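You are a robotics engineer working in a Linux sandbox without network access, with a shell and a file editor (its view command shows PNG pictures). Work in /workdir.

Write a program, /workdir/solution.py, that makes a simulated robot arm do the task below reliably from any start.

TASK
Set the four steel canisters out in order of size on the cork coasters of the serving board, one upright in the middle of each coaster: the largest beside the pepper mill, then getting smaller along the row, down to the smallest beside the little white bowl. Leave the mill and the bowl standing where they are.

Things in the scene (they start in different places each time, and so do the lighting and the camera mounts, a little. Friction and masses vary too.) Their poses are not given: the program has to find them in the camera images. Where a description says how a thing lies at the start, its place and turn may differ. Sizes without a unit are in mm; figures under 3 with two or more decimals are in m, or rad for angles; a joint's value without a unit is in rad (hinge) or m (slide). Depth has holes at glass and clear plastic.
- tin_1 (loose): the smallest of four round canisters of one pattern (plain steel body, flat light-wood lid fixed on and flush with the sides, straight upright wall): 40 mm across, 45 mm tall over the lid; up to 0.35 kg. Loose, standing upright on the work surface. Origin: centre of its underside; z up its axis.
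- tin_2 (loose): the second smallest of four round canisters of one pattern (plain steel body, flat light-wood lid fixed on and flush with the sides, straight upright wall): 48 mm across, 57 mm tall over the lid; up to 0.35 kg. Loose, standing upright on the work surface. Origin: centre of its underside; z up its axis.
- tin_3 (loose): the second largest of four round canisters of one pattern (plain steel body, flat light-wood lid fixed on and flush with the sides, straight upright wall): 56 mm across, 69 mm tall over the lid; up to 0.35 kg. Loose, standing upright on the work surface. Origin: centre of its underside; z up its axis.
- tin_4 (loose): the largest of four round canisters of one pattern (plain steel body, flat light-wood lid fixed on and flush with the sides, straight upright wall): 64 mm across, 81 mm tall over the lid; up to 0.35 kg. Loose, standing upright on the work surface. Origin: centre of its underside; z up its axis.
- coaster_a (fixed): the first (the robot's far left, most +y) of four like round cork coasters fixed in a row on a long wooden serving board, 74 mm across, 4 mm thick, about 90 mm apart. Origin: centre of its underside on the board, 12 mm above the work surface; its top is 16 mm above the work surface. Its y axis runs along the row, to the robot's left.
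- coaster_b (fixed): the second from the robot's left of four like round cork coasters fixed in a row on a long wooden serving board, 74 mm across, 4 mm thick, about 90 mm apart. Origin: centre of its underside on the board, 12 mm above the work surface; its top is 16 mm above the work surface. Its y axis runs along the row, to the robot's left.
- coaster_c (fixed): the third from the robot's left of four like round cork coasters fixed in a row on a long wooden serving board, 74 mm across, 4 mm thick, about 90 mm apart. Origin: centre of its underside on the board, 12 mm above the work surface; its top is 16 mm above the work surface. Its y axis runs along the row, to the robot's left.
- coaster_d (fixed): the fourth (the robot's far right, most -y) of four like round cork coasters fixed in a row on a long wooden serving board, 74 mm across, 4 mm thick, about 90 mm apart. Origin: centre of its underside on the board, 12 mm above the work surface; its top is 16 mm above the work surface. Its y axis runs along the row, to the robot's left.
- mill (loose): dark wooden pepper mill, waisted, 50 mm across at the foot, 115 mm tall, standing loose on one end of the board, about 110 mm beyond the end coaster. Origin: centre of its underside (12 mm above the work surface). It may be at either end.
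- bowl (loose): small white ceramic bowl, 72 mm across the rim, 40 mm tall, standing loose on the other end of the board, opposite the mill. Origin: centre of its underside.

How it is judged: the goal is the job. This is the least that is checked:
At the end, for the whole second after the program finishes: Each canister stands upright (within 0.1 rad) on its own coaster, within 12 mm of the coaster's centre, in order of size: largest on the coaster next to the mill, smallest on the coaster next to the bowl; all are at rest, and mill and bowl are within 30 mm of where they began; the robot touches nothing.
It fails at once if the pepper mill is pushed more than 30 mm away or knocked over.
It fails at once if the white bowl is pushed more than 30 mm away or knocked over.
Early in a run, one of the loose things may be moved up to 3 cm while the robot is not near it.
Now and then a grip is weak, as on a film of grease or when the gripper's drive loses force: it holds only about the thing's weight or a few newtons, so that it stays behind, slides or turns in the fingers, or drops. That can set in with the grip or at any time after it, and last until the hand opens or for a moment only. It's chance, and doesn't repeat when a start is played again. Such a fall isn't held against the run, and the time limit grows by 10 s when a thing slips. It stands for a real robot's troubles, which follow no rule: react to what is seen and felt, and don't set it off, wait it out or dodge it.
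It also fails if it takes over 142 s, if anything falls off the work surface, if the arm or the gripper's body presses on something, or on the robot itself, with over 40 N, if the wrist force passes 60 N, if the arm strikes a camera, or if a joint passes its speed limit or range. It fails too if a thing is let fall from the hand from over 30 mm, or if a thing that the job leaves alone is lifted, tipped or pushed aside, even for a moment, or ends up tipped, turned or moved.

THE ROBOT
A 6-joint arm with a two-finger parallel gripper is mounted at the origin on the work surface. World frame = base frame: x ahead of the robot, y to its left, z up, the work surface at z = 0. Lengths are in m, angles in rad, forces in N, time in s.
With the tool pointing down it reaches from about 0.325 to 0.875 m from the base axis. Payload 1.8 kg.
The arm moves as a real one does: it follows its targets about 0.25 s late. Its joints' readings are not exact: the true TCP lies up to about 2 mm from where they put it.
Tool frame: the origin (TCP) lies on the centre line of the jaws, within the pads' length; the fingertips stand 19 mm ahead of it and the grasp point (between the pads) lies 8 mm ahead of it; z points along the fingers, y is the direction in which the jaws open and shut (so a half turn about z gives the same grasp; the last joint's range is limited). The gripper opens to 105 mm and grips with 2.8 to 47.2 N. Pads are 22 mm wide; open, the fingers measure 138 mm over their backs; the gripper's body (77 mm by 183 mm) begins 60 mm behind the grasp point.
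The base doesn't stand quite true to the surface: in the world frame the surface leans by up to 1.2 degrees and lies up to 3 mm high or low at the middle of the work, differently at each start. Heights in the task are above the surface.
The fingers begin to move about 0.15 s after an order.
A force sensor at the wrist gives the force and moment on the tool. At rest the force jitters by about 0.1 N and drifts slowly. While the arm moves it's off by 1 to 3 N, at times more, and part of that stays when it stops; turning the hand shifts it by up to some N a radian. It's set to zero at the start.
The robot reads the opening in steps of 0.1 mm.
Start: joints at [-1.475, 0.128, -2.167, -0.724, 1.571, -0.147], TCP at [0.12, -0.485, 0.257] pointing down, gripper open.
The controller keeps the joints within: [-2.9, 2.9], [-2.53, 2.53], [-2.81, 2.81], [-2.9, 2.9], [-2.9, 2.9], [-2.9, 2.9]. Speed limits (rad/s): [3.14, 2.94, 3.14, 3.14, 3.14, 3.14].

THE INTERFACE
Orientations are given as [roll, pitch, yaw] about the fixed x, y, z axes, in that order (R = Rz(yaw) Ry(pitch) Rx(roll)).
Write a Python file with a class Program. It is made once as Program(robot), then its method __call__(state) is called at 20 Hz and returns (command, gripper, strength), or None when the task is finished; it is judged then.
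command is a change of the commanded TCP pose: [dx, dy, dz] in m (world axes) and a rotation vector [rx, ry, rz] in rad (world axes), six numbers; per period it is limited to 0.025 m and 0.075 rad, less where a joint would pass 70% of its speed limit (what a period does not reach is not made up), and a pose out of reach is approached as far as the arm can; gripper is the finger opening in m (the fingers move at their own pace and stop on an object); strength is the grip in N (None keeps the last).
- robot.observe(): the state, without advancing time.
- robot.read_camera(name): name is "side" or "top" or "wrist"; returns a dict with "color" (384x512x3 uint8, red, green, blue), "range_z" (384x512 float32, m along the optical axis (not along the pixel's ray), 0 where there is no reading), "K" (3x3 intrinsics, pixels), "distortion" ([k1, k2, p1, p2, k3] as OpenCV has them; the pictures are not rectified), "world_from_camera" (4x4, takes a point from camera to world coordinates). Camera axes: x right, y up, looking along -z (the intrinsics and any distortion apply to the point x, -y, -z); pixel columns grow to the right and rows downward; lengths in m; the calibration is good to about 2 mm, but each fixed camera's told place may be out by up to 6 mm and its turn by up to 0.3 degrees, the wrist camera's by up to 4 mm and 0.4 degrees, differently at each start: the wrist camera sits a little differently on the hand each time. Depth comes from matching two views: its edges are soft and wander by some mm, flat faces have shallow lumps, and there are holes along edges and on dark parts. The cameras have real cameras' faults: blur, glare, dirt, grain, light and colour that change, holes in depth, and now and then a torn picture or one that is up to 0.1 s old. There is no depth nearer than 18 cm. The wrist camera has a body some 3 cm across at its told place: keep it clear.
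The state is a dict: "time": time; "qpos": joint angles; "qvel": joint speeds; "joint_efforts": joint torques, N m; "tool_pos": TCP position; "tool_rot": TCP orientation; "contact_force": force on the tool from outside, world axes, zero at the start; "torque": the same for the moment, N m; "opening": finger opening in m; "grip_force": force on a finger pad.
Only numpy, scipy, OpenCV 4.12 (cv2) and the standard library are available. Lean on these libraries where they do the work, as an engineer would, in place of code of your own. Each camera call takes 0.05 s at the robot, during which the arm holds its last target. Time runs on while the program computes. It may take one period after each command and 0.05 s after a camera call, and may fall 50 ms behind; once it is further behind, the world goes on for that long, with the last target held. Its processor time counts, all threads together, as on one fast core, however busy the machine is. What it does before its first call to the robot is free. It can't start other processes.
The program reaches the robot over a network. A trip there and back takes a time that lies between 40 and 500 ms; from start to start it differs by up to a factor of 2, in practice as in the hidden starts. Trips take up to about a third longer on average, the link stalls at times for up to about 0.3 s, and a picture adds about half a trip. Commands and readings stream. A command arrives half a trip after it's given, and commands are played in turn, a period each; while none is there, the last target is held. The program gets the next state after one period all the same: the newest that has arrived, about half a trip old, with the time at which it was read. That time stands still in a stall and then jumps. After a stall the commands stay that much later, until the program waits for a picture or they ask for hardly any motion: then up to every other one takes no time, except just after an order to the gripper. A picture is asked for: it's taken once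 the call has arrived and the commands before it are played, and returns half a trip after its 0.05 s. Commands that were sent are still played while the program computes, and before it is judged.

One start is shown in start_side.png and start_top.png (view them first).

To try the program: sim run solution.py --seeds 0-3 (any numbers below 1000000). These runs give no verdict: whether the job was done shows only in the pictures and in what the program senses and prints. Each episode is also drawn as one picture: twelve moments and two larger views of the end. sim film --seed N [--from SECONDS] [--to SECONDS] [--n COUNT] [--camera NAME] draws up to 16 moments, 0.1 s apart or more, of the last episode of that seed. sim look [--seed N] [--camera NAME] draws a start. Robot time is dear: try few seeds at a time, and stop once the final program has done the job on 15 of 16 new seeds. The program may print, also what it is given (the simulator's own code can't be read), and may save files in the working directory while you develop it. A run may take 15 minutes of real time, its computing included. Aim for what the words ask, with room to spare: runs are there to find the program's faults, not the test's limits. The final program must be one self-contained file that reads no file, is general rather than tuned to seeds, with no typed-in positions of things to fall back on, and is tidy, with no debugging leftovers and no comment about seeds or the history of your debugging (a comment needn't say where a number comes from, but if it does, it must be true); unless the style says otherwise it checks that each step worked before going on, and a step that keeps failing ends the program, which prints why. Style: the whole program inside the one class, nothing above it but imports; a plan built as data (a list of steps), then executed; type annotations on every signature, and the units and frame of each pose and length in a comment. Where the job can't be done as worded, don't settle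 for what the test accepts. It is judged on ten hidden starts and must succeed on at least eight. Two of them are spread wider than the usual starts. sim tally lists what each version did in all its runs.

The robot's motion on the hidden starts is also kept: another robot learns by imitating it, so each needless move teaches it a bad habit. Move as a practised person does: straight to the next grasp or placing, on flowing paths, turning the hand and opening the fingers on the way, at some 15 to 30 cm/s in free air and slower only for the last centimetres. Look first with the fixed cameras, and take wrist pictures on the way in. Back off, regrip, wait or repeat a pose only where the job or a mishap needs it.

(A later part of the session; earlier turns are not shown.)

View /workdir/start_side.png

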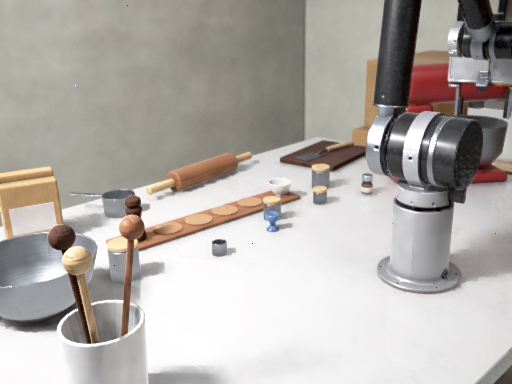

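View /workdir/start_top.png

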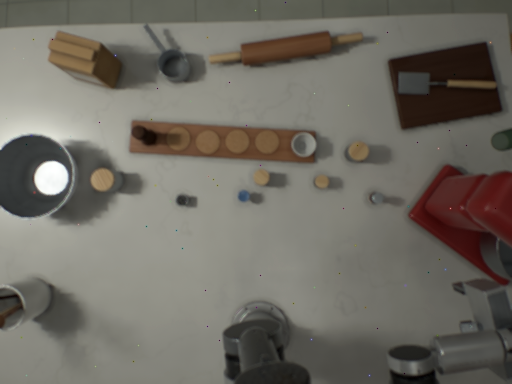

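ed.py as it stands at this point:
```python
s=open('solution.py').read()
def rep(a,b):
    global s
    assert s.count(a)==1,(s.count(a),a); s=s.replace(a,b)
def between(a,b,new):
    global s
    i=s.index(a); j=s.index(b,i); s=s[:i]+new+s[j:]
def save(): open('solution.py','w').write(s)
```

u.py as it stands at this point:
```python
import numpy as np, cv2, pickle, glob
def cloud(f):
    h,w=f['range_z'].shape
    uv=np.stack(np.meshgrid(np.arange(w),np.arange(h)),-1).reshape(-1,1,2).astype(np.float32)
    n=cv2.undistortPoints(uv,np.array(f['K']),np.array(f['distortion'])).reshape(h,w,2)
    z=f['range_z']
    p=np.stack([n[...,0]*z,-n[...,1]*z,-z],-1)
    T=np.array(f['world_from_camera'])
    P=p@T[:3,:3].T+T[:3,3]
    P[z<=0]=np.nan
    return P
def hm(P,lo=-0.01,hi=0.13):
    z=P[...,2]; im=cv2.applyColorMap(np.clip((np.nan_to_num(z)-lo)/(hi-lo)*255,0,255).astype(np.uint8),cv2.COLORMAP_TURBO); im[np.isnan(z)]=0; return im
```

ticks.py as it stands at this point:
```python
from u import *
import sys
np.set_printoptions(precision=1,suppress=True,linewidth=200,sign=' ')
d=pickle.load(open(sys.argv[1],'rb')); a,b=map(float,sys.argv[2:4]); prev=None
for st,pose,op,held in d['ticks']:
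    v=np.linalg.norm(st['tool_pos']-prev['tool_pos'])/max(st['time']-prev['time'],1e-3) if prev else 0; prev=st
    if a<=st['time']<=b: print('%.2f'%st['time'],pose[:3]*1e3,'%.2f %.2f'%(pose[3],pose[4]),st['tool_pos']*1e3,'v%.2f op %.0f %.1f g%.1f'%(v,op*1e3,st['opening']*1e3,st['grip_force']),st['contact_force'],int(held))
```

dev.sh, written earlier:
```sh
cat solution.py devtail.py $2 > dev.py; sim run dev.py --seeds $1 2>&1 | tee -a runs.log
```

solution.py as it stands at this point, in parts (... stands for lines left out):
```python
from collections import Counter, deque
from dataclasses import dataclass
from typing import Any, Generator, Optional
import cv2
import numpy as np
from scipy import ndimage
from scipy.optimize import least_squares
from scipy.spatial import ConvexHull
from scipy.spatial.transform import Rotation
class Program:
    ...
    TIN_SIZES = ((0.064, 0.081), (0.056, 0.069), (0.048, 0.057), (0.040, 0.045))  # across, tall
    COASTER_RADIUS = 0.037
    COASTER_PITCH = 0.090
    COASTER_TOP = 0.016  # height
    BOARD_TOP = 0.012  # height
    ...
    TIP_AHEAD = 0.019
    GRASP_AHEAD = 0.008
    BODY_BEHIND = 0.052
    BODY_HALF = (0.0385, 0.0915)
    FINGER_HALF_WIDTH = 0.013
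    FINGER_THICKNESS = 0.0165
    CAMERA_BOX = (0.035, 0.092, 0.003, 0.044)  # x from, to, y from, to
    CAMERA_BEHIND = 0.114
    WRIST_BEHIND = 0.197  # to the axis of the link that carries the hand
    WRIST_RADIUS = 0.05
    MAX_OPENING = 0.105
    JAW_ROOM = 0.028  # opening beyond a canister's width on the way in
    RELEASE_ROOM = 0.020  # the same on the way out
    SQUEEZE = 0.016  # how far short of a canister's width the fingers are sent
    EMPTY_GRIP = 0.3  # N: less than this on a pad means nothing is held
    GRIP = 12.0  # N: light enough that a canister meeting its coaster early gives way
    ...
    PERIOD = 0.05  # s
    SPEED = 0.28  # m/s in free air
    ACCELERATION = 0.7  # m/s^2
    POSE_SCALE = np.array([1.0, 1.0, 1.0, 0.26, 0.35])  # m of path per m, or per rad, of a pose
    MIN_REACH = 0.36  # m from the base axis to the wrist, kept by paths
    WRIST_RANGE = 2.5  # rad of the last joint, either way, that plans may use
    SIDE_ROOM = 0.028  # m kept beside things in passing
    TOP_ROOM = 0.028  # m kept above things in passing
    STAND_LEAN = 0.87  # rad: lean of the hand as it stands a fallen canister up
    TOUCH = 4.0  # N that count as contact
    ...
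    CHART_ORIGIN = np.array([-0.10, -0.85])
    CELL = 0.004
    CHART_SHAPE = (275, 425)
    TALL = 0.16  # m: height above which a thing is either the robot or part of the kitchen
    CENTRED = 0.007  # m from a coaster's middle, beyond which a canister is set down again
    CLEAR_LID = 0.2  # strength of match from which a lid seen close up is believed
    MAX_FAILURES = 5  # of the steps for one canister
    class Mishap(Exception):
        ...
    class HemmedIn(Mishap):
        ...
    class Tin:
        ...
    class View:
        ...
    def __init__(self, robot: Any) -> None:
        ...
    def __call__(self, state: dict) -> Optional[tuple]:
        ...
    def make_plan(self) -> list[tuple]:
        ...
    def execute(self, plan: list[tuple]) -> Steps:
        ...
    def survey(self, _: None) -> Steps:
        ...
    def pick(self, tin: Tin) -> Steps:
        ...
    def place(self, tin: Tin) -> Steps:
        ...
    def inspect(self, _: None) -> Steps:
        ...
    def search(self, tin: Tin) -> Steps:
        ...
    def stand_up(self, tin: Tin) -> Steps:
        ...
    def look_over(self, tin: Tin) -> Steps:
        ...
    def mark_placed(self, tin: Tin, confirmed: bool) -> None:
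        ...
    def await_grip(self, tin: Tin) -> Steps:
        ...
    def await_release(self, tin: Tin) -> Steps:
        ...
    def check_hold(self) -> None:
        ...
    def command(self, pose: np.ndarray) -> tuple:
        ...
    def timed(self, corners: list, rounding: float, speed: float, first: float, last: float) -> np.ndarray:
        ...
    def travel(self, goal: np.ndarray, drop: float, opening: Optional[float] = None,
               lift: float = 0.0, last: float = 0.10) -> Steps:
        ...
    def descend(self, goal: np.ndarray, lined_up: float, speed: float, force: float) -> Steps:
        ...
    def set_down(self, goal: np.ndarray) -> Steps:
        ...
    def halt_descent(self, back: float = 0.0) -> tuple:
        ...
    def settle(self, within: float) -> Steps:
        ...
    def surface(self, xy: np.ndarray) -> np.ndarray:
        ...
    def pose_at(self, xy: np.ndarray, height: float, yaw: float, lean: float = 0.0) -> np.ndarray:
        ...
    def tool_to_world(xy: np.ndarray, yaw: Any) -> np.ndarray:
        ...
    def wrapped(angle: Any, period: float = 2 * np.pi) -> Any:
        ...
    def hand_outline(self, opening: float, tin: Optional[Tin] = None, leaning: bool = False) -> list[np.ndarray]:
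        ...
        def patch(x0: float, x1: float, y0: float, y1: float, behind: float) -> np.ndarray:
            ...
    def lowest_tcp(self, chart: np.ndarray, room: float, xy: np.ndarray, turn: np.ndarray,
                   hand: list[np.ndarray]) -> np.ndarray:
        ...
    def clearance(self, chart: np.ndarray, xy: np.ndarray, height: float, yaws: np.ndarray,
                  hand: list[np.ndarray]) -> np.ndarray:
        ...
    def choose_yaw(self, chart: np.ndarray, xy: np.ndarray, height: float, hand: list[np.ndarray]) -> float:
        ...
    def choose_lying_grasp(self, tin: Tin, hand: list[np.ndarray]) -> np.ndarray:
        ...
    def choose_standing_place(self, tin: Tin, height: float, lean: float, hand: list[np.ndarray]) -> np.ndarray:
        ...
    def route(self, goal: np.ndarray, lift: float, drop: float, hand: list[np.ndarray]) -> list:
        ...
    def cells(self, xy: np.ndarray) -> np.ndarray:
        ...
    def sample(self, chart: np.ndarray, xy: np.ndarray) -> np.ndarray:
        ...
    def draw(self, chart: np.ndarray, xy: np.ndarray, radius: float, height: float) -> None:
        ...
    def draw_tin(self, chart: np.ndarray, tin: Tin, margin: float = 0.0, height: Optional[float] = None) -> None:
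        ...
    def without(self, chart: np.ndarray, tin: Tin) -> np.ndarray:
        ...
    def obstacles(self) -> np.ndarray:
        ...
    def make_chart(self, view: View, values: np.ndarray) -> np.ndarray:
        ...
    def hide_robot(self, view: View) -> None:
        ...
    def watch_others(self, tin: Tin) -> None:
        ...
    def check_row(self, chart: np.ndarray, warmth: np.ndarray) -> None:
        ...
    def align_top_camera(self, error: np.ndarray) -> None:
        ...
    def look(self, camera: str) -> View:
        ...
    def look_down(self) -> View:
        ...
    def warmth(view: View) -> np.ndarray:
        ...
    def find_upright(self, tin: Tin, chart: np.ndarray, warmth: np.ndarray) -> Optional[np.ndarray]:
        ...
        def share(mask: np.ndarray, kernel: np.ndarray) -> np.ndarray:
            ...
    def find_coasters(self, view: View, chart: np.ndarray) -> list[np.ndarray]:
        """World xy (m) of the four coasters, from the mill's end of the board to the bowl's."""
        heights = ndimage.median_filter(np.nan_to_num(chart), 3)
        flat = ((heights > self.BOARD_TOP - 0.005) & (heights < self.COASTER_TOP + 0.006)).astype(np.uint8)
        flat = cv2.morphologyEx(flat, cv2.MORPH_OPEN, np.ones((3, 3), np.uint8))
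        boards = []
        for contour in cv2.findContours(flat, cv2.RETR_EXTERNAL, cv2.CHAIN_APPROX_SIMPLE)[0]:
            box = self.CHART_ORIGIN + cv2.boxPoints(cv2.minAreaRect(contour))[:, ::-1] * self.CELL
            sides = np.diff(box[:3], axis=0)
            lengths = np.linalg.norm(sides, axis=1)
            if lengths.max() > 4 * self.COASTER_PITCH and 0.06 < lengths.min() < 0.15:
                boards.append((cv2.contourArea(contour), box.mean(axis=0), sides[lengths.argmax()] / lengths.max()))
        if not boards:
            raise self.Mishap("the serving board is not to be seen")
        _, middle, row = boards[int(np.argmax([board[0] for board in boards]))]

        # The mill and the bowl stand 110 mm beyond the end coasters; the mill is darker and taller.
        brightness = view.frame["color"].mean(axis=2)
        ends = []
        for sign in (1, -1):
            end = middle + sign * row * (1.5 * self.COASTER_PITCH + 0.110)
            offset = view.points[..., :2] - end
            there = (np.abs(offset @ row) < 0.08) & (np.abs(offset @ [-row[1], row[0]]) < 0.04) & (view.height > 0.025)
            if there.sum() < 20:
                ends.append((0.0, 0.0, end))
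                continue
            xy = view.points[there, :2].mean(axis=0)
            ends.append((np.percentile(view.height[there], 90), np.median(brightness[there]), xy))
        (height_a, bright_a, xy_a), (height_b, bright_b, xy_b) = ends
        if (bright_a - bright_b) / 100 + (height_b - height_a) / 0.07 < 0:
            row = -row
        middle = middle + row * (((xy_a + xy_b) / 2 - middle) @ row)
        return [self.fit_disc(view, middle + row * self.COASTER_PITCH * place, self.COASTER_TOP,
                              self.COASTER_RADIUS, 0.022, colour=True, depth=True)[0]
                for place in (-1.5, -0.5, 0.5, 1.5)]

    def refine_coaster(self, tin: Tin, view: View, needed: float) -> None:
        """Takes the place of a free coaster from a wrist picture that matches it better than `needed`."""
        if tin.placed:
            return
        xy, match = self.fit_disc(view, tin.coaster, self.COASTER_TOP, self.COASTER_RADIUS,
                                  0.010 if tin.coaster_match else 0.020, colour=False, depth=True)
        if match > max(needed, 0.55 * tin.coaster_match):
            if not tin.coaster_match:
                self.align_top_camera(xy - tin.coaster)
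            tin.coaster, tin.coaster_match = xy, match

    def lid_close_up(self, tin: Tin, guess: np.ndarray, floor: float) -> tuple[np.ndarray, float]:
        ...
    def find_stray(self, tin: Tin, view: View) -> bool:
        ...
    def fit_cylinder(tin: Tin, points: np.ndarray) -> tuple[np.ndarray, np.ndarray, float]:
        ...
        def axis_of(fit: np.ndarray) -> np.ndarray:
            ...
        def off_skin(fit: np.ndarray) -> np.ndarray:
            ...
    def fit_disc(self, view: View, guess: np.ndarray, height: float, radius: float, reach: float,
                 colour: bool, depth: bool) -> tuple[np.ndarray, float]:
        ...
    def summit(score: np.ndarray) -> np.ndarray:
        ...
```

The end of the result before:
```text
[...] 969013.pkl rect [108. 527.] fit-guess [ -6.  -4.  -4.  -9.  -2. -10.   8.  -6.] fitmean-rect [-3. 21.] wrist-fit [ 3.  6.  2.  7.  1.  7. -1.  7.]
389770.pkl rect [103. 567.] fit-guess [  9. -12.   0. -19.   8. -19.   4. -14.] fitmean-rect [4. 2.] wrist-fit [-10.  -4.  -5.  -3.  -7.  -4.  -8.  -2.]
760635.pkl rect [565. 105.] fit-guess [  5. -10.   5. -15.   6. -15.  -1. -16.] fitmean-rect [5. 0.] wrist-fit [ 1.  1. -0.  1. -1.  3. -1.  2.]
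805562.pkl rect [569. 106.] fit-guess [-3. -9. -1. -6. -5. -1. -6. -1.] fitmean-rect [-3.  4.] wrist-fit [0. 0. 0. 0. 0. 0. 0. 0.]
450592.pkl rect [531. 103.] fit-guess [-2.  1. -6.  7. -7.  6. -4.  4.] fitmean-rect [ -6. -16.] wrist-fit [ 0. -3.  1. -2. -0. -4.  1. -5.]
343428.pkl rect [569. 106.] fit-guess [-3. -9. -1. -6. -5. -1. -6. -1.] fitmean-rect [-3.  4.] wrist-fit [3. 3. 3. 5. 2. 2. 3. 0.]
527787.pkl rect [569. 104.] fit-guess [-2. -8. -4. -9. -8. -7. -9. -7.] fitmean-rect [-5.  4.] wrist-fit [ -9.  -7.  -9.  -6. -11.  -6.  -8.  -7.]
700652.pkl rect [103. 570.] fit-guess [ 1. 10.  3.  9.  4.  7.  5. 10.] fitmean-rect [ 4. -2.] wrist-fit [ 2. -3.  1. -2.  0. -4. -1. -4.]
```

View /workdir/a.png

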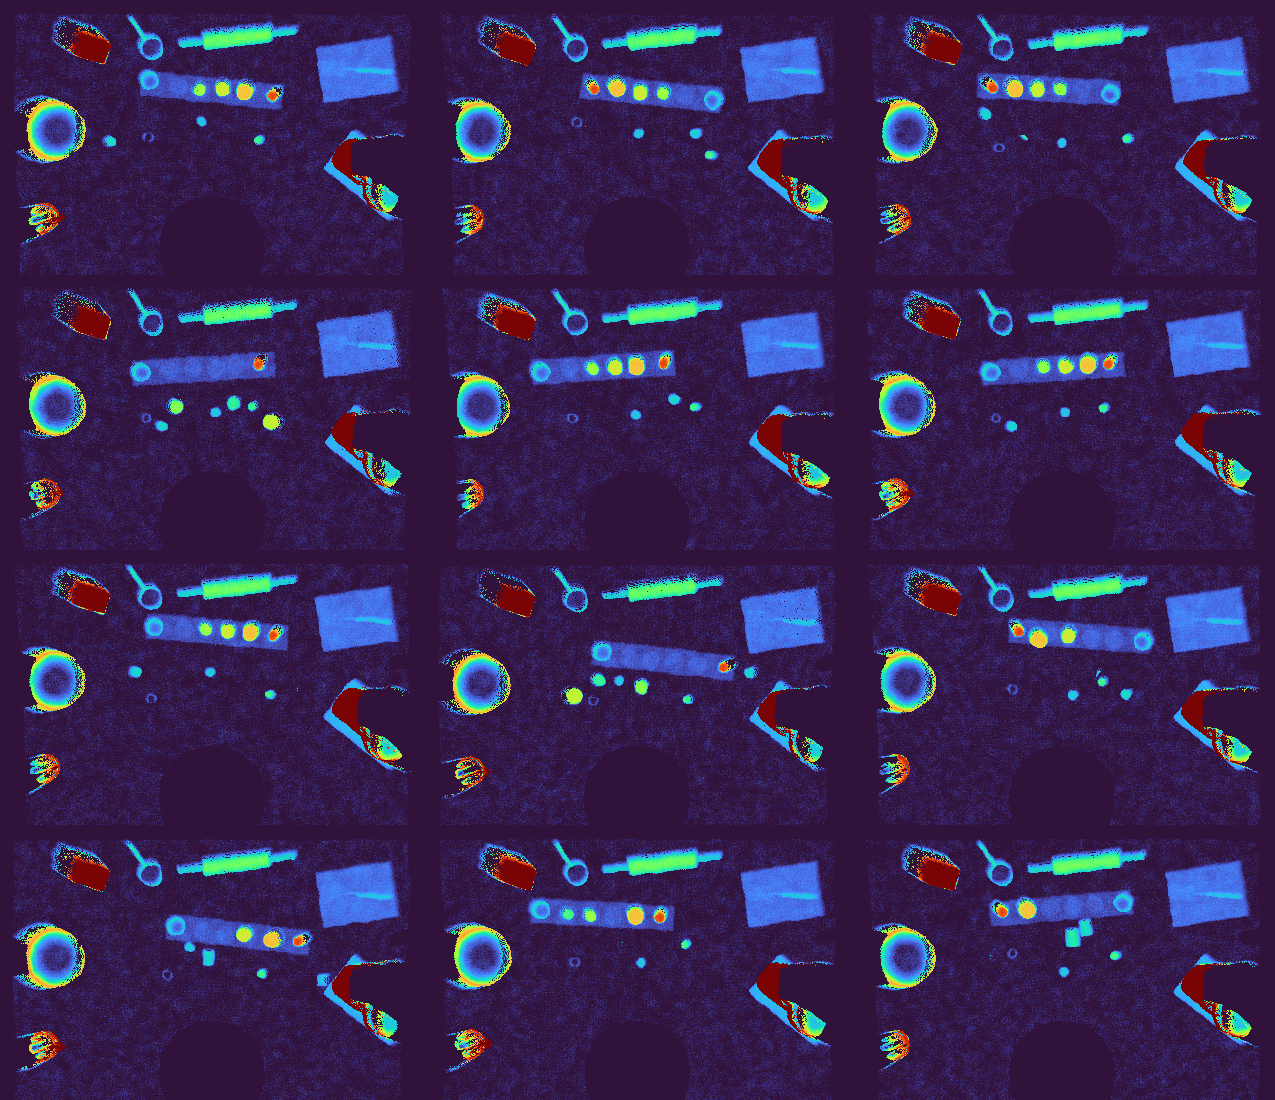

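```bash
cd /workdir; cat > edit8.py <<'E'
from ed import *
rep('''        flat = ((heights > self.BOARD_TOP - 0.005) & (heights < self.COASTER_TOP + 0.006)).astype(np.uint8)
        flat = cv2.morphologyEx(flat, cv2.MORPH_OPEN, np.ones((3, 3), np.uint8))
''','''        raised = heights > self.BOARD_TOP - 0.005
        broad = ndimage.maximum_filter(ndimage.minimum_filter(raised, 35), 47)  # too wide to be the board
        flat = ndimage.binary_opening(raised & ~broad & (heights < self.COASTER_TOP + 0.006), np.ones((3, 3)))
        flat = flat.astype(np.uint8)
''')
between("        middle = middle + row * (((xy_a","    def refine_coaster",'''        middle = middle + row * (((xy_a + xy_b) / 2 - middle) @ row)

        evenly = middle + np.outer(np.arange(4) - 1.5, row * self.COASTER_PITCH)
        for reach in (0.035, 0.016):
            found = [self.fit_disc(view, xy, self.COASTER_TOP, self.COASTER_RADIUS, reach, colour=True, depth=True)[0]
                     for xy in evenly]
            evenly += row * np.median((found - evenly) @ row)
        return found

''')
rep("# The mill and the bowl stand 110 mm beyond","# The mill and the bowl stand about 110 mm beyond")
save()
E
python3 edit8.py; sed -i 's/p.g\[:4\]/p.g[4:8]/g' rowchk.py; python3 rowchk.py
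cat > meas.py <<'E'


Dev = Program
class Program(Dev):
    """Test rig: after the job, flies over each canister and measures lid against coaster."""
    def execute(s, plan):
        yield from super().execute(plan)
        print('JOB END %.1f'%s.state['time']); out=[]
        for t in s.tins[::-1]:
            yaw=np.arctan2(t.coaster[1],t.coaster[0])*0+s.row_yaw+(np.pi/2 if s.row_yaw<0 else -np.pi/2)
            yield from s.travel(s.pose_at(t.coaster-s.tool_to_world(np.array([0.071,0.023]),yaw),0.2,yaw),0.0,0.1,last=0.0)
            yield from s.settle(0.003)
            v=Base.look(s,'wrist')
            a,m1=Base.fit_disc(s,v,t.coaster,0.016+t.tall,t.radius,0.02,True,True)
            b,m2=Base.fit_disc(s,v,t.coaster,0.016,0.037,0.015,t.radius>0.03,True)
            out.append('%.0f: %s (%.2f %.2f)'%(t.radius*2e3,((a-b)*1e3).round(1),m1,m2))
        print('MEASURED',*out)
E
bash dev.sh 20-25 meas.py | grep -v "fit r"
```

```text
498747.pkl rect [562. 102.] fit-guess [ 7.  3.  8. -3. -5.  3.  1. -2.] fitmean-rect [3. 1.] wrist-fit [nan nan  1. -0.  2. -2.  2. -1.]
628118.pkl rect [566. 104.] fit-guess [ 2.  2. -8.  0.  0. -1.  4. -0.] fitmean-rect [-0. -0.] wrist-fit [-6.  5. -5.  2. -5.  3. -8.  4.]
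581328.pkl rect [574. 107.] fit-guess [ -9.   1. -10.  -2.   1.  -0.   5.   5.] fitmean-rect [-3.  1.] wrist-fit [nan nan nan nan -1. -2.  0. -3.]
417360.pkl rect [103. 567.] fit-guess [ 8.  5. -1. -3.  7. -2.  3.  3.] fitmean-rect [4. 2.] wrist-fit [0. 0. 0. 0. 0. 0. 0. 0.]
969013.pkl rect [108. 527.] fit-guess [-6.  4. -4. -1. -2. -2.  7.  1.] fitmean-rect [-3. 21.] wrist-fit [ 2.  6.  2.  7.  1.  7. -1.  7.]
389770.pkl rect [103. 567.] fit-guess [ 8.  5. -1. -3.  7. -2.  3.  3.] fitmean-rect [4. 2.] wrist-fit [-10.  -4.  -5.  -3.  -7.  -4.  -8.  -2.]
760635.pkl rect [565. 105.] fit-guess [ 6.  4.  6. -0.  7. -1. -0. -2.] fitmean-rect [5. 0.] wrist-fit [ 1.  1. -0.  1. -1.  3. -1.  2.]
805562.pkl rect [569. 106.] fit-guess [-2. -5. -0. -2. -4.  3. -5.  3.] fitmean-rect [-2.  4.] wrist-fit [0. 0. 0. 0. 0. 0. 0. 0.]
450592.pkl rect [531. 103.] fit-guess [-2. -4. -6.  2. -8.  1. -4. -0.] fitmean-rect [ -6. -16.] wrist-fit [-0. -3.  1. -2.  0. -4.  1. -4.]
343428.pkl rect [569. 106.] fit-guess [-2. -5. -0. -2. -4.  3. -5.  3.] fitmean-rect [-2.  4.] wrist-fit [3. 2. 3. 5. 2. 1. 3. 0.]
527787.pkl rect [569. 104.] fit-guess [-2.  0. -4. -1. -8.  1. -9.  1.] fitmean-rect [-5.  4.] wrist-fit [ -9.  -7.  -9.  -6. -11.  -6.  -8.  -7.]
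700652.pkl rect [103. 570.] fit-guess [ 2.  0.  4. -0.  5. -2.  6.  1.] fitmean-rect [ 4. -2.] wrist-fit [ 2. -2.  1. -2.  0. -4. -1. -4.]
seed 20: ran (34.38 s, 0.51 s of it while the program computed)
  peaks (forces smoothed over 0.04 s; joint_speed as a share of its limit): {'wrist_N': 6.72, 'joint_speed': 0.33}
  printed:
    6.4 s: 64 mm canister placed
    11.7 s: 56 mm canister placed
    18.6 s: 48 mm canister placed
    24.7 s: 40 mm canister placed
    26.0 s: all four canisters stand on their coasters.
    JOB END 26.0
    MEASURED 40: [0.9 1.8] (0.51 0.27) 48: [1.  1.3] (0.49 0.21) 56: [-0.7  1.7] (0.53 0.12) 64: [0.7 8.9] (0.53 0.17)
    LOG /workdir/data/r_1799217658226317742.pkl
seed 21: ran (36.66 s, 0.42 s of it while the program computed)
  peaks (forces smoothed over 0.04 s; joint_speed as a share of its limit): {'wrist_N': 6.85, 'joint_speed': 0.3}
  printed:
    8.5 s: 64 mm canister placed
    14.8 s: 56 mm canister placed
    20.8 s: 48 mm canister placed
    27.9 s: 40 mm canister placed
    29.3 s: all four canisters stand on their coasters.
    JOB END 29.3
    MEASURED 40: [-0.3  1. ] (0.51 0.26) 48: [0.2 0.9] (0.45 0.21) 56: [-0.4  1.5] (0.49 0.14) 64: [-5.5  4.1] (0.52 0.16)
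    LOG /workdir/data/r_1799217661949503615.pkl
seed 22: ran (36.2 s, 0.43 s of it while the program computed)
  peaks (forces smoothed over 0.04 s; joint_speed as a share of its limit): {'wrist_N': 7.24, 'joint_speed': 0.33}
  printed:
    8.6 s: 64 mm canister placed
    14.1 s: 56 mm canister placed
    21.2 s: 48 mm canister placed
    26.5 s: 40 mm canister placed
    27.9 s: all four canisters stand on their coasters.
    JOB END 27.9
    MEASURED 40: [-0.2  1.7] (0.53 0.26) 48: [-0.7  1. ] (0.47 0.20) 56: [-0.6  1. ] (0.49 0.11) 64: [5.2 3.4] (0.54 0.17)
    LOG /workdir/data/r_1799217660843200354.pkl
seed 23: ran (34.34 s, 0.38 s of it while the program computed)
  peaks (forces smoothed over 0.04 s; joint_speed as a share of its limit): {'wrist_N': 7.16, 'joint_speed': 0.33}
  printed:
    8.3 s: 64 mm canister placed
    14.0 s: 56 mm canister placed
    20.6 s: 48 mm canister placed
    25.4 s: 40 mm canister placed
    26.7 s: all four canisters stand on their coasters.
    JOB END 26.7
    MEASURED 40: [-0.9  2.1] (0.57 0.26) 48: [-0.3  0.3] (0.52 0.21) 56: [-0.2  1.3] (0.56 0.13) 64: [-8.6  2.5] (0.56 0.18)
    LOG /workdir/data/r_1799217659324049017.pkl
seed 24: ran (34.14 s, 0.42 s of it while the program computed)
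  peaks (forces smoothed over 0.04 s; joint_speed as a share of its limit): {'wrist_N': 7.58, 'joint_speed': 0.31}
  printed:
    8.2 s: 64 mm canister placed
    14.1 s: 56 mm canister placed
    19.1 s: 48 mm canister placed
    25.7 s: 40 mm canister placed
    27.0 s: all four canisters stand on their coasters.
    JOB END 27.0
    MEASURED 40: [-0.9  1.3] (0.59 0.27) 48: [0.2 0.4] (0.54 0.20) 56: [-1.4  0.3] (0.58 0.14) 64: [-5.7  3.1] (0.61 0.21)
    LOG /workdir/data/r_1799217683365185193.pkl
seed 25: ran (35.53 s, 0.37 s of it while the program computed)
  peaks (forces smoothed over 0.04 s; joint_speed as a share of its limit): {'wrist_N': 6.79, 'joint_speed': 0.32}
  printed:
    7.4 s: 64 mm canister placed
    13.2 s: 56 mm canister placed
    19.9 s: 48 mm canister placed
    26.6 s: 40 mm canister placed
    28.0 s: all four canisters stand on their coasters.
    JOB END 28.0
    MEASURED 40: [0.1 1.2] (0.54 0.26) 48: [-0.1  0.6] (0.50 0.21) 56: [0.6 1.3] (0.53 0.14) 64: [-6.3  3.6] (0.52 0.18)
    LOG /workdir/data/r_1799217687411102757.pkl
seed 20 drawn, picture: /workdir/pics/film_33_20.png
seed 21 drawn, picture: /workdir/pics/film_33_21.png
seed 22 drawn, picture: /workdir/pics/film_33_22.png
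seed 23 drawn, picture: /workdir/pics/film_33_23.png
seed 24 drawn, picture: /workdir/pics/film_33_24.png
seed 25 drawn, picture: /workdir/pics/film_33_25.png
6 run
```

```bash
cd /workdir; cat > chk64.py <<'E'
from u import *
import sys
ims=[]
for fn in sorted(glob.glob('data/r_*'))[-6:]:
    d=pickle.load(open(fn,'rb'))
    f=[x for x in d['fits'] if x[3]==0.032 and x[5] and not x[6]][-1]
    im=d['pics'][f[0]][1]['color'][110:310,130:330,::-1]; ims.append(cv2.resize(cv2.convertScaleAbs(im,alpha=1.4),None,fx=2.5,fy=2.5,interpolation=cv2.INTER_CUBIC)); print((f[7]-f[1])*1e3,f[8])
cv2.imwrite('a.png',np.vstack([np.hstack(ims[:3]),np.hstack(ims[3:])]))
ims=[cv2.resize(cv2.imread('pics/film_33_%d.png'%s)[675:,:600],None,fx=0.85,fy=0.85) for s in range(20,26)]
cv2.imwrite('b.png',np.vstack([np.hstack(ims[:3]),np.hstack(ims[3:])]))
E
python3 chk64.py
cat > stats.py <<'E'
from u import *
import sys
for fn in sys.argv[1:]:
    d=pickle.load(open(fn,'rb')); T=d['ticks']; t=np.array([x[0]['time'] for x in T]); p=np.array([x[0]['tool_pos'] for x in T]); y=np.array([x[1][3] for x in T])
    k=np.r_[True,np.diff(t)>0]; t,p,y=t[k],p[k],y[k]; g=np.arange(0,min(t[-1],28),0.1); P=np.stack([np.interp(g,t,c) for c in p.T],1); v=np.linalg.norm(np.diff(P,axis=0),axis=1)/0.1
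    print(''.join(' .:-=+*#%@'[min(int(x/0.03+0.6),9)] for x in v)); print('  pics',sum(x[0]=='wrist' for x in d['pics']),'yaws',[round(float(T[i][1][3]),2) for i in range(1,len(T)) if T[i][3]!=T[i-1][3]])
E
python3 stats.py $(ls data/r_* | tail -6)
```

View /workdir/a.png

View /workdir/b.png

```text
[0.20412017 0.37907369] 0.23848044872283936
[0.47806613 0.12198202] 0.29119187593460083
[0.31366589 0.3155678 ] 0.22686690092086792
[0.41603594 0.94971965] 0.20627880096435547
[-0.01354913  0.34478222] 0.19721050560474396
[-0.49666791  1.12904224] 0.2590695023536682
      :+#%@@@@@@@#*+----::==-:..      .=*#%%@@@@@@@%*+-:::::.      .=%#%%@@%*+=----===-:..     .-+#%@@@@#++-:::::.      .-*%#%@@@@@@@@@@@@@@#*+-:-===-:..     :*##%@@@@@@@@@@%**=:.:::.      .-###%@@@@@@@@%++=:-===-:..     :=+#%@@@@@%#*+-::...::.      :+*++-:.     ....::::::::::::
  pics 14 yaws [-1.33, -1.33, -1.33, -1.33, -1.68, -1.68, -2.03, -2.03]
      -+#%@@@@@@@@@@@@@@@@@@@@@@@@@@%+==:.:-===-:..      .=+#%%@@@@@%#+--:.::::.       -*%#%%%@@%%*==---====:..     :+*%%@@%+==-.....:::.      .=##%@@@@@@@@@@@@%**+::====:..     :+#%%%@@@@@@@@@#*+-:::::.      :*##%@@@%*+=---===-...    .-+#%%%#+=-:::::.     .=**+=-.     ..:::::::
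  pics 17 yaws [-1.33, -1.33, -1.68, -1.68, -1.68, -1.68, -1.68, -1.68]
      :=*%@@@@@@@@@@@@@@@@@@@@@@@@@@@@%+++:.:-===-..::..       .:=*#%%@@###+-:::::.      .=#%%@@@@@%#+=-:-====-..     .=+#%@@%+====..::::.       :=*#%%@@@@@@@@@@@@%**+-:-=+=-:..     .+**%@@@@%#%@@@%##*=:::::..      .=#*######+==-:-===-:..     :+*%%@@@@%*+-:::::.      .-**+=-:   
  pics 17 yaws [-1.5, -1.5, -1.5, -1.5, -1.24, -1.24, -1.76, -1.76]
      :=*%@@@@@@@@@@@@%+++=..-====-:.        .+##%@@@@@@@@@@@@@@@@%------. ...:-:.      :+##%@@@@@*+=-..       .-===-.       :=*%%%@@@@%++-:::-::.      :+%%%@@@@@@@@%++=::====-.       :+*%%@@@@%*++=..::::.       :+##*++++++++++++++=:....:=+=-..      :+#%######%#%%%##**=:::-::.  
  pics 19 yaws [-1.33, -1.33, -1.76, -1.76, -1.76, -1.76, -0.28, -1.07]
      :=*%@@@@@@@@@@@@@@@@@@@@@%**=::-=====-:..      :+#%%%@@@@@@@@@@%**=::::::.     .-*%*#******+++-:-====:..     :+#%%@@@@@@@%##*=::::::.     .=##%%@@@%*==---===-:..     :+#%%@%*+-:::::..     :+##+************+++:::-=:-===-:       :+*#%%%%%%%#++=:::::.      :+*++-:.    .:::---
  pics 14 yaws [-1.33, -1.33, -2.03, -2.03, -2.03, -2.03, -0.54, -0.98]
     .-+#%@@@@@@@@@@@@@@@@@@@%+++:.:-===-:..      .-*%%%@@@@%**=:::::..        .=##%%@@%***=::-===-:..     .-+#%%@@@@@%**+:.::::.      .=#%%@@@@@@@@@%*+=--====-:..     :+#%%@@@@@@@@@@@@%**+::::::.      .+##%@@@@@@@@@@@@@#++-::===-:..     :+*#%@@@@@@@@@%#*+-:::::.      .=**+=-.  
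  pics 15 yaws [-1.33, -1.33, -1.33, -1.33, -1.42, -1.42, -1.33, -1.33]
```

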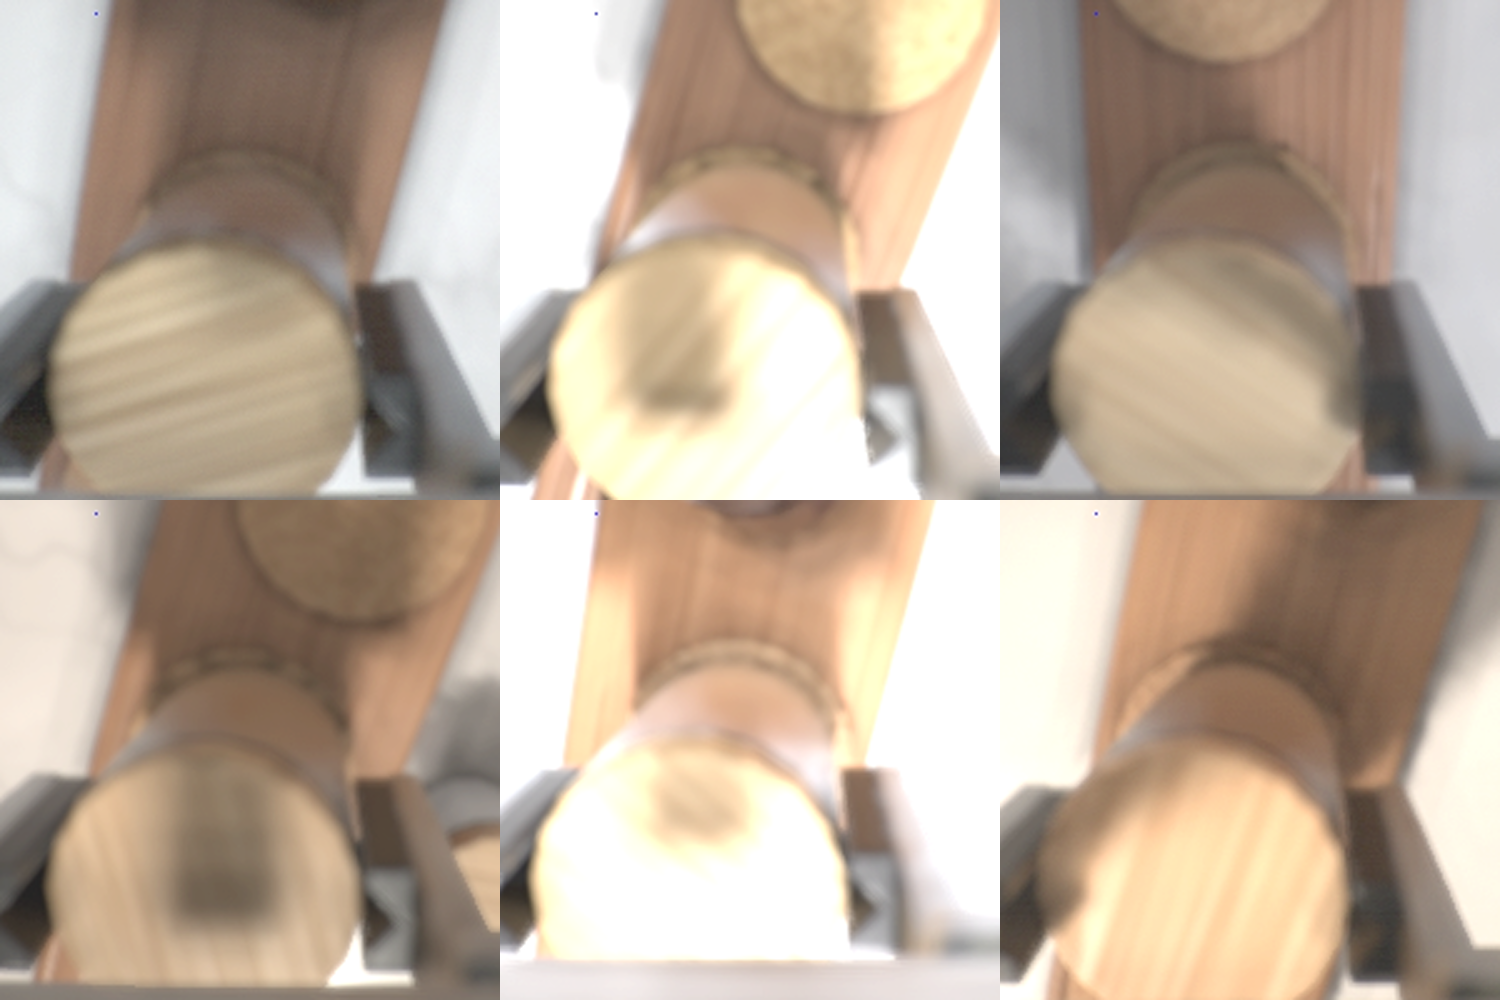

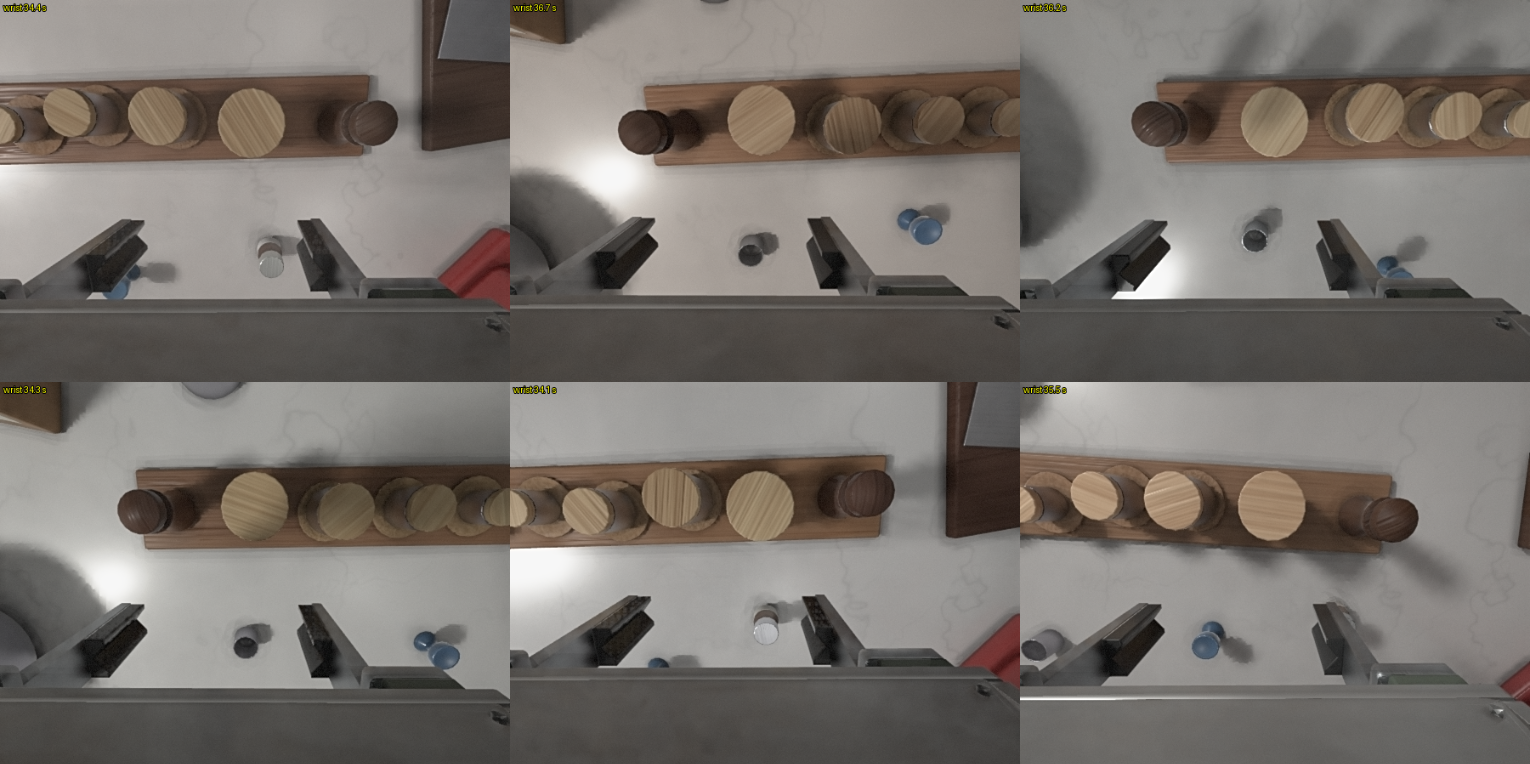

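```bash
cd /workdir; f=$(ls data/r_* | tail -3 | head -1); python3 - $f <<'E'
from u import *
import sys
np.set_printoptions(precision=1,suppress=True)
d=pickle.load(open(sys.argv[1],'rb'))
for i,(cam,f,st,pl,pose) in enumerate(d['pics']): print(i,cam,'%.2f'%st['time'],'%.1f'%(1e3*pl@np.r_[pose[:2],1]),[('%.0f'%(x[3]*1e3),((x[7]-x[1])*1e3).round(1).tolist(),round(x[8],2)) for x in d['fits'] if x[0]==i and i and x[8]>0.05])
E
python3 ticks.py $f 9.3 11.3
```

```text
0 top 0.11 8.7 []
1 wrist 2.48 3.5 []
2 wrist 2.62 3.4 [('32', [-1.4, -10.8], 0.61)]
3 top 3.77 11.3 []
4 wrist 4.16 3.4 [('32', [-0.8, 1.9], 0.28)]
5 wrist 6.86 -3.4 []
6 wrist 6.98 -3.4 [('37', [-7.3, -3.4], 0.05)]
7 wrist 7.12 -3.4 [('37', [-7.0, 4.4], 0.05)]
8 wrist 7.26 -3.4 [('37', [-5.0, 4.9], 0.1)]
9 wrist 8.35 -3.4 [('32', [0.4, 0.9], 0.21)]
10 wrist 10.01 1.3 [('28', [-1.8, 3.6], 0.51), ('37', [0.8, 0.5], 0.28)]
11 top 11.91 10.4 []
12 wrist 13.75 -2.3 [('37', [-0.4, -0.1], 0.16)]
13 wrist 14.74 -2.2 [('28', [0.5, 0.0], 0.23)]
14 wrist 16.73 3.4 [('24', [1.2, -6.0], 0.65), ('37', [0.8, -2.3], 0.08)]
15 top 17.78 11.5 []
16 wrist 19.58 -1.1 []
17 wrist 19.72 -1.2 [('37', [0.1, 0.1], 0.09)]
18 wrist 20.72 -1.3 [('24', [0.7, 1.9], 0.24)]
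19 wrist 23.11 -1.8 [('20', [4.1, 1.7], 0.63), ('37', [4.2, -0.3], 0.09)]
20 top 24.39 8.1 []
21 wrist 26.85 -0.3 [('37', [2.5, -2.3], 0.23)]
22 wrist 27.84 -0.4 [('20', [-1.1, 2.0], 0.27)]
23 top 29.12 8.9 []
24 wrist 29.31 -0.2 []
9.31 [ 476.1  201.3  145.9] -1.33 0.00 [ 571.7  204.7  138.1] v0.24 op 84 84.0 g0.0 [ 1.1 -0.   1. ] 0
9.36 [ 462.2  200.7  146.4] -1.33 0.00 [ 559.4  204.3  139.9] v0.25 op 84 84.0 g0.0 [-0.1  0.4  0.1] 0
9.40 [ 448.4  200.2  146.9] -1.33 0.00 [ 548.5  203.8  140.9] v0.26 op 84 84.0 g0.0 [ 0.4  0.3 -0.7] 0
9.46 [ 435.6  199.6  147.3] -1.33 0.00 [ 533.   203.2  141.9] v0.27 op 84 84.0 g0.0 [ 0.9 -0.3  0.1] 0
9.50 [ 423.8  199.1  147.3] -1.33 0.00 [ 521.7  202.7  142.6] v0.27 op 84 84.0 g0.0 [ 1.5  0.5  0.6] 0
9.56 [ 413.2  198.7  146.4] -1.33 0.00 [ 505.7  202.1  143.4] v0.27 op 84 84.0 g0.0 [ 1.1  0.6  0.5] 0
9.61 [ 404.   198.3  143.5] -1.33 0.00 [ 491.9  201.5  144. ] v0.28 op 84 84.0 g0.0 [ 1.7  0.7 -0.4] 0
9.65 [ 397.7  198.1  137.7] -1.33 0.00 [ 480.5  201.1  144.6] v0.28 op 84 84.0 g0.0 [ 1.5  0.6 -0. ] 0
9.71 [ 394.6  197.9  130.8] -1.33 0.00 [ 464.7  200.4  145.3] v0.27 op 84 84.0 g0.0 [ 1.7  0.1  0. ] 0
9.76 [ 393.1  197.9  124.4] -1.33 0.00 [ 451.8  199.9  145.9] v0.26 op 84 84.0 g0.0 [-0.3  0.5  0.7] 0
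9.80 [ 392.2  197.8  119. ] -1.33 0.00 [ 441.7  199.5  146.2] v0.24 op 84 84.0 g0.0 [-0.4  0.8 -0.1] 0
9.86 [ 392.1  197.9  118.8] -1.34 0.00 [ 428.8  199.   145.9] v0.22 op 84 84.0 g0.0 [ 0.2  0.2 -0.7] 0
10.06 [ 392.1  198.1  118.6] -1.36 0.00 [ 402.2  198.2  135.5] v0.14 op 84 84.0 g0.0 [ 0.2  0.4 -0.2] 0
10.10 [ 392.   198.3  118.3] -1.39 0.00 [ 399.3  197.9  131.7] v0.12 op 84 84.0 g0.0 [ 0.3  0.1  0.4] 0
10.15 [ 391.9  198.5  118. ] -1.41 0.00 [ 396.5  197.6  127.8] v0.10 op 84 84.0 g0.0 [-0.3 -1.  -0.2] 0
10.21 [ 391.8  198.7  117.7] -1.44 0.00 [ 394.7  197.4  124.8] v0.06 op 84 84.0 g0.0 [ 0.  -0.6  0. ] 0
10.26 [ 391.7  198.9  117.5] -1.46 0.00 [ 394.   197.3  123.3] v0.03 op 84 84.0 g0.0 [-0.2 -0.6  0.2] 0
10.31 [ 391.6  199.1  117.2] -1.49 0.00 [ 393.5  197.4  122.4] v0.02 op 84 84.0 g0.0 [ 0.2 -0.1 -0.1] 0
10.36 [ 391.4  199.3  116.9] -1.51 0.00 [ 393.2  197.5  121.6] v0.02 op 84 84.0 g0.0 [ 0.   0.2  0.7] 0
10.41 [ 391.3  199.5  116.6] -1.54 0.00 [ 392.9  197.6  121.1] v0.01 op 84 84.0 g0.0 [ 0.   0.3  0.2] 0
10.45 [ 391.2  199.7  116.3] -1.56 0.00 [ 392.6  197.7  120.7] v0.01 op 84 84.0 g0.0 [ 0.1  0.   0. ] 0
10.50 [ 391.1  199.9  116.1] -1.58 0.00 [ 392.5  197.9  120.4] v0.01 op 84 84.0 g0.0 [-0.3 -0.8 -0.3] 0
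10.56 [ 391.   200.1  115.8] -1.61 0.00 [ 392.3  198.1  120. ] v0.01 op 84 84.0 g0.0 [ 0.5 -0.4 -0.1] 0
10.61 [ 390.9  200.3  115.5] -1.63 0.00 [ 392.2  198.3  119.8] v0.01 op 84 84.0 g0.0 [ 0.3  0.2  0.1] 0
10.65 [ 390.8  200.5  115.2] -1.66 0.00 [ 392.1  198.4  119.5] v0.01 op 84 84.0 g0.0 [ 0.3  0.1  0.5] 0
10.71 [ 390.7  200.7  114.9] -1.68 0.00 [ 392.   198.7  119.2] v0.01 op 84 84.0 g0.0 [ 0.1 -0.4  0.4] 0
10.76 [ 390.6  200.9  114.7] -1.71 0.00 [ 391.9  198.8  118.9] v0.01 op 84 84.0 g0.0 [ 0.2 -0.   0.6] 0
10.80 [ 390.5  201.1  114.3] -1.73 0.00 [ 391.8  199.   118.7] v0.01 op 84 84.0 g0.0 [-0.  -0.2  0.8] 0
10.86 [ 390.4  201.3  112.5] -1.75 0.00 [ 391.7  199.2  118.4] v0.01 op 84 84.0 g0.0 [ 0.3 -0.1 -0.3] 0
10.91 [ 390.4  201.4  106.8] -1.76 0.00 [ 391.6  199.4  118.1] v0.01 op 84 84.0 g0.0 [ 0.   0.2  0.1] 0
10.96 [ 390.4  201.4  100.4] -1.76 0.00 [ 391.5  199.6  117.8] v0.01 op 84 84.0 g0.0 [-0.2 -0.4  0.1] 0
11.01 [ 390.4  201.4   94. ] -1.76 0.00 [ 391.4  199.8  117.5] v0.01 op 84 84.0 g0.0 [-0.4  0.   0.2] 0
11.05 [ 390.4  201.4   87.7] -1.76 0.00 [ 391.4  200.   117.3] v0.01 op 84 84.0 g0.0 [-0.1 -0.1 -0. ] 0
11.10 [ 390.4  201.4   81.3] -1.76 0.00 [ 391.5  200.3  116.9] v0.01 op 84 84.0 g0.0 [ 0.3 -0.5  0.4] 0
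11.16 [ 390.4  201.4   74.9] -1.76 0.00 [ 392.   200.7  115.6] v0.02 op 84 84.0 g0.0 [ 0.3 -0.9  0.1] 0
11.21 [ 390.4  201.4   68.7] -1.76 0.00 [ 392.3  201.   113. ] v0.05 op 84 84.0 g0.0 [ 0.3 -0.   0.2] 0
11.26 [ 390.4  201.4   63.4] -1.76 0.00 [ 392.4  201.2  108.9] v0.08 op 84 84.0 g0.0 [ 0.3 -0.4 -0. ] 0
11.30 [ 390.4  201.4   59.1] -1.76 0.00 [ 392.4  201.2  104.5] v0.11 op 84 84.0 g0.0 [ 0.7 -1.  -0.5] 0
```

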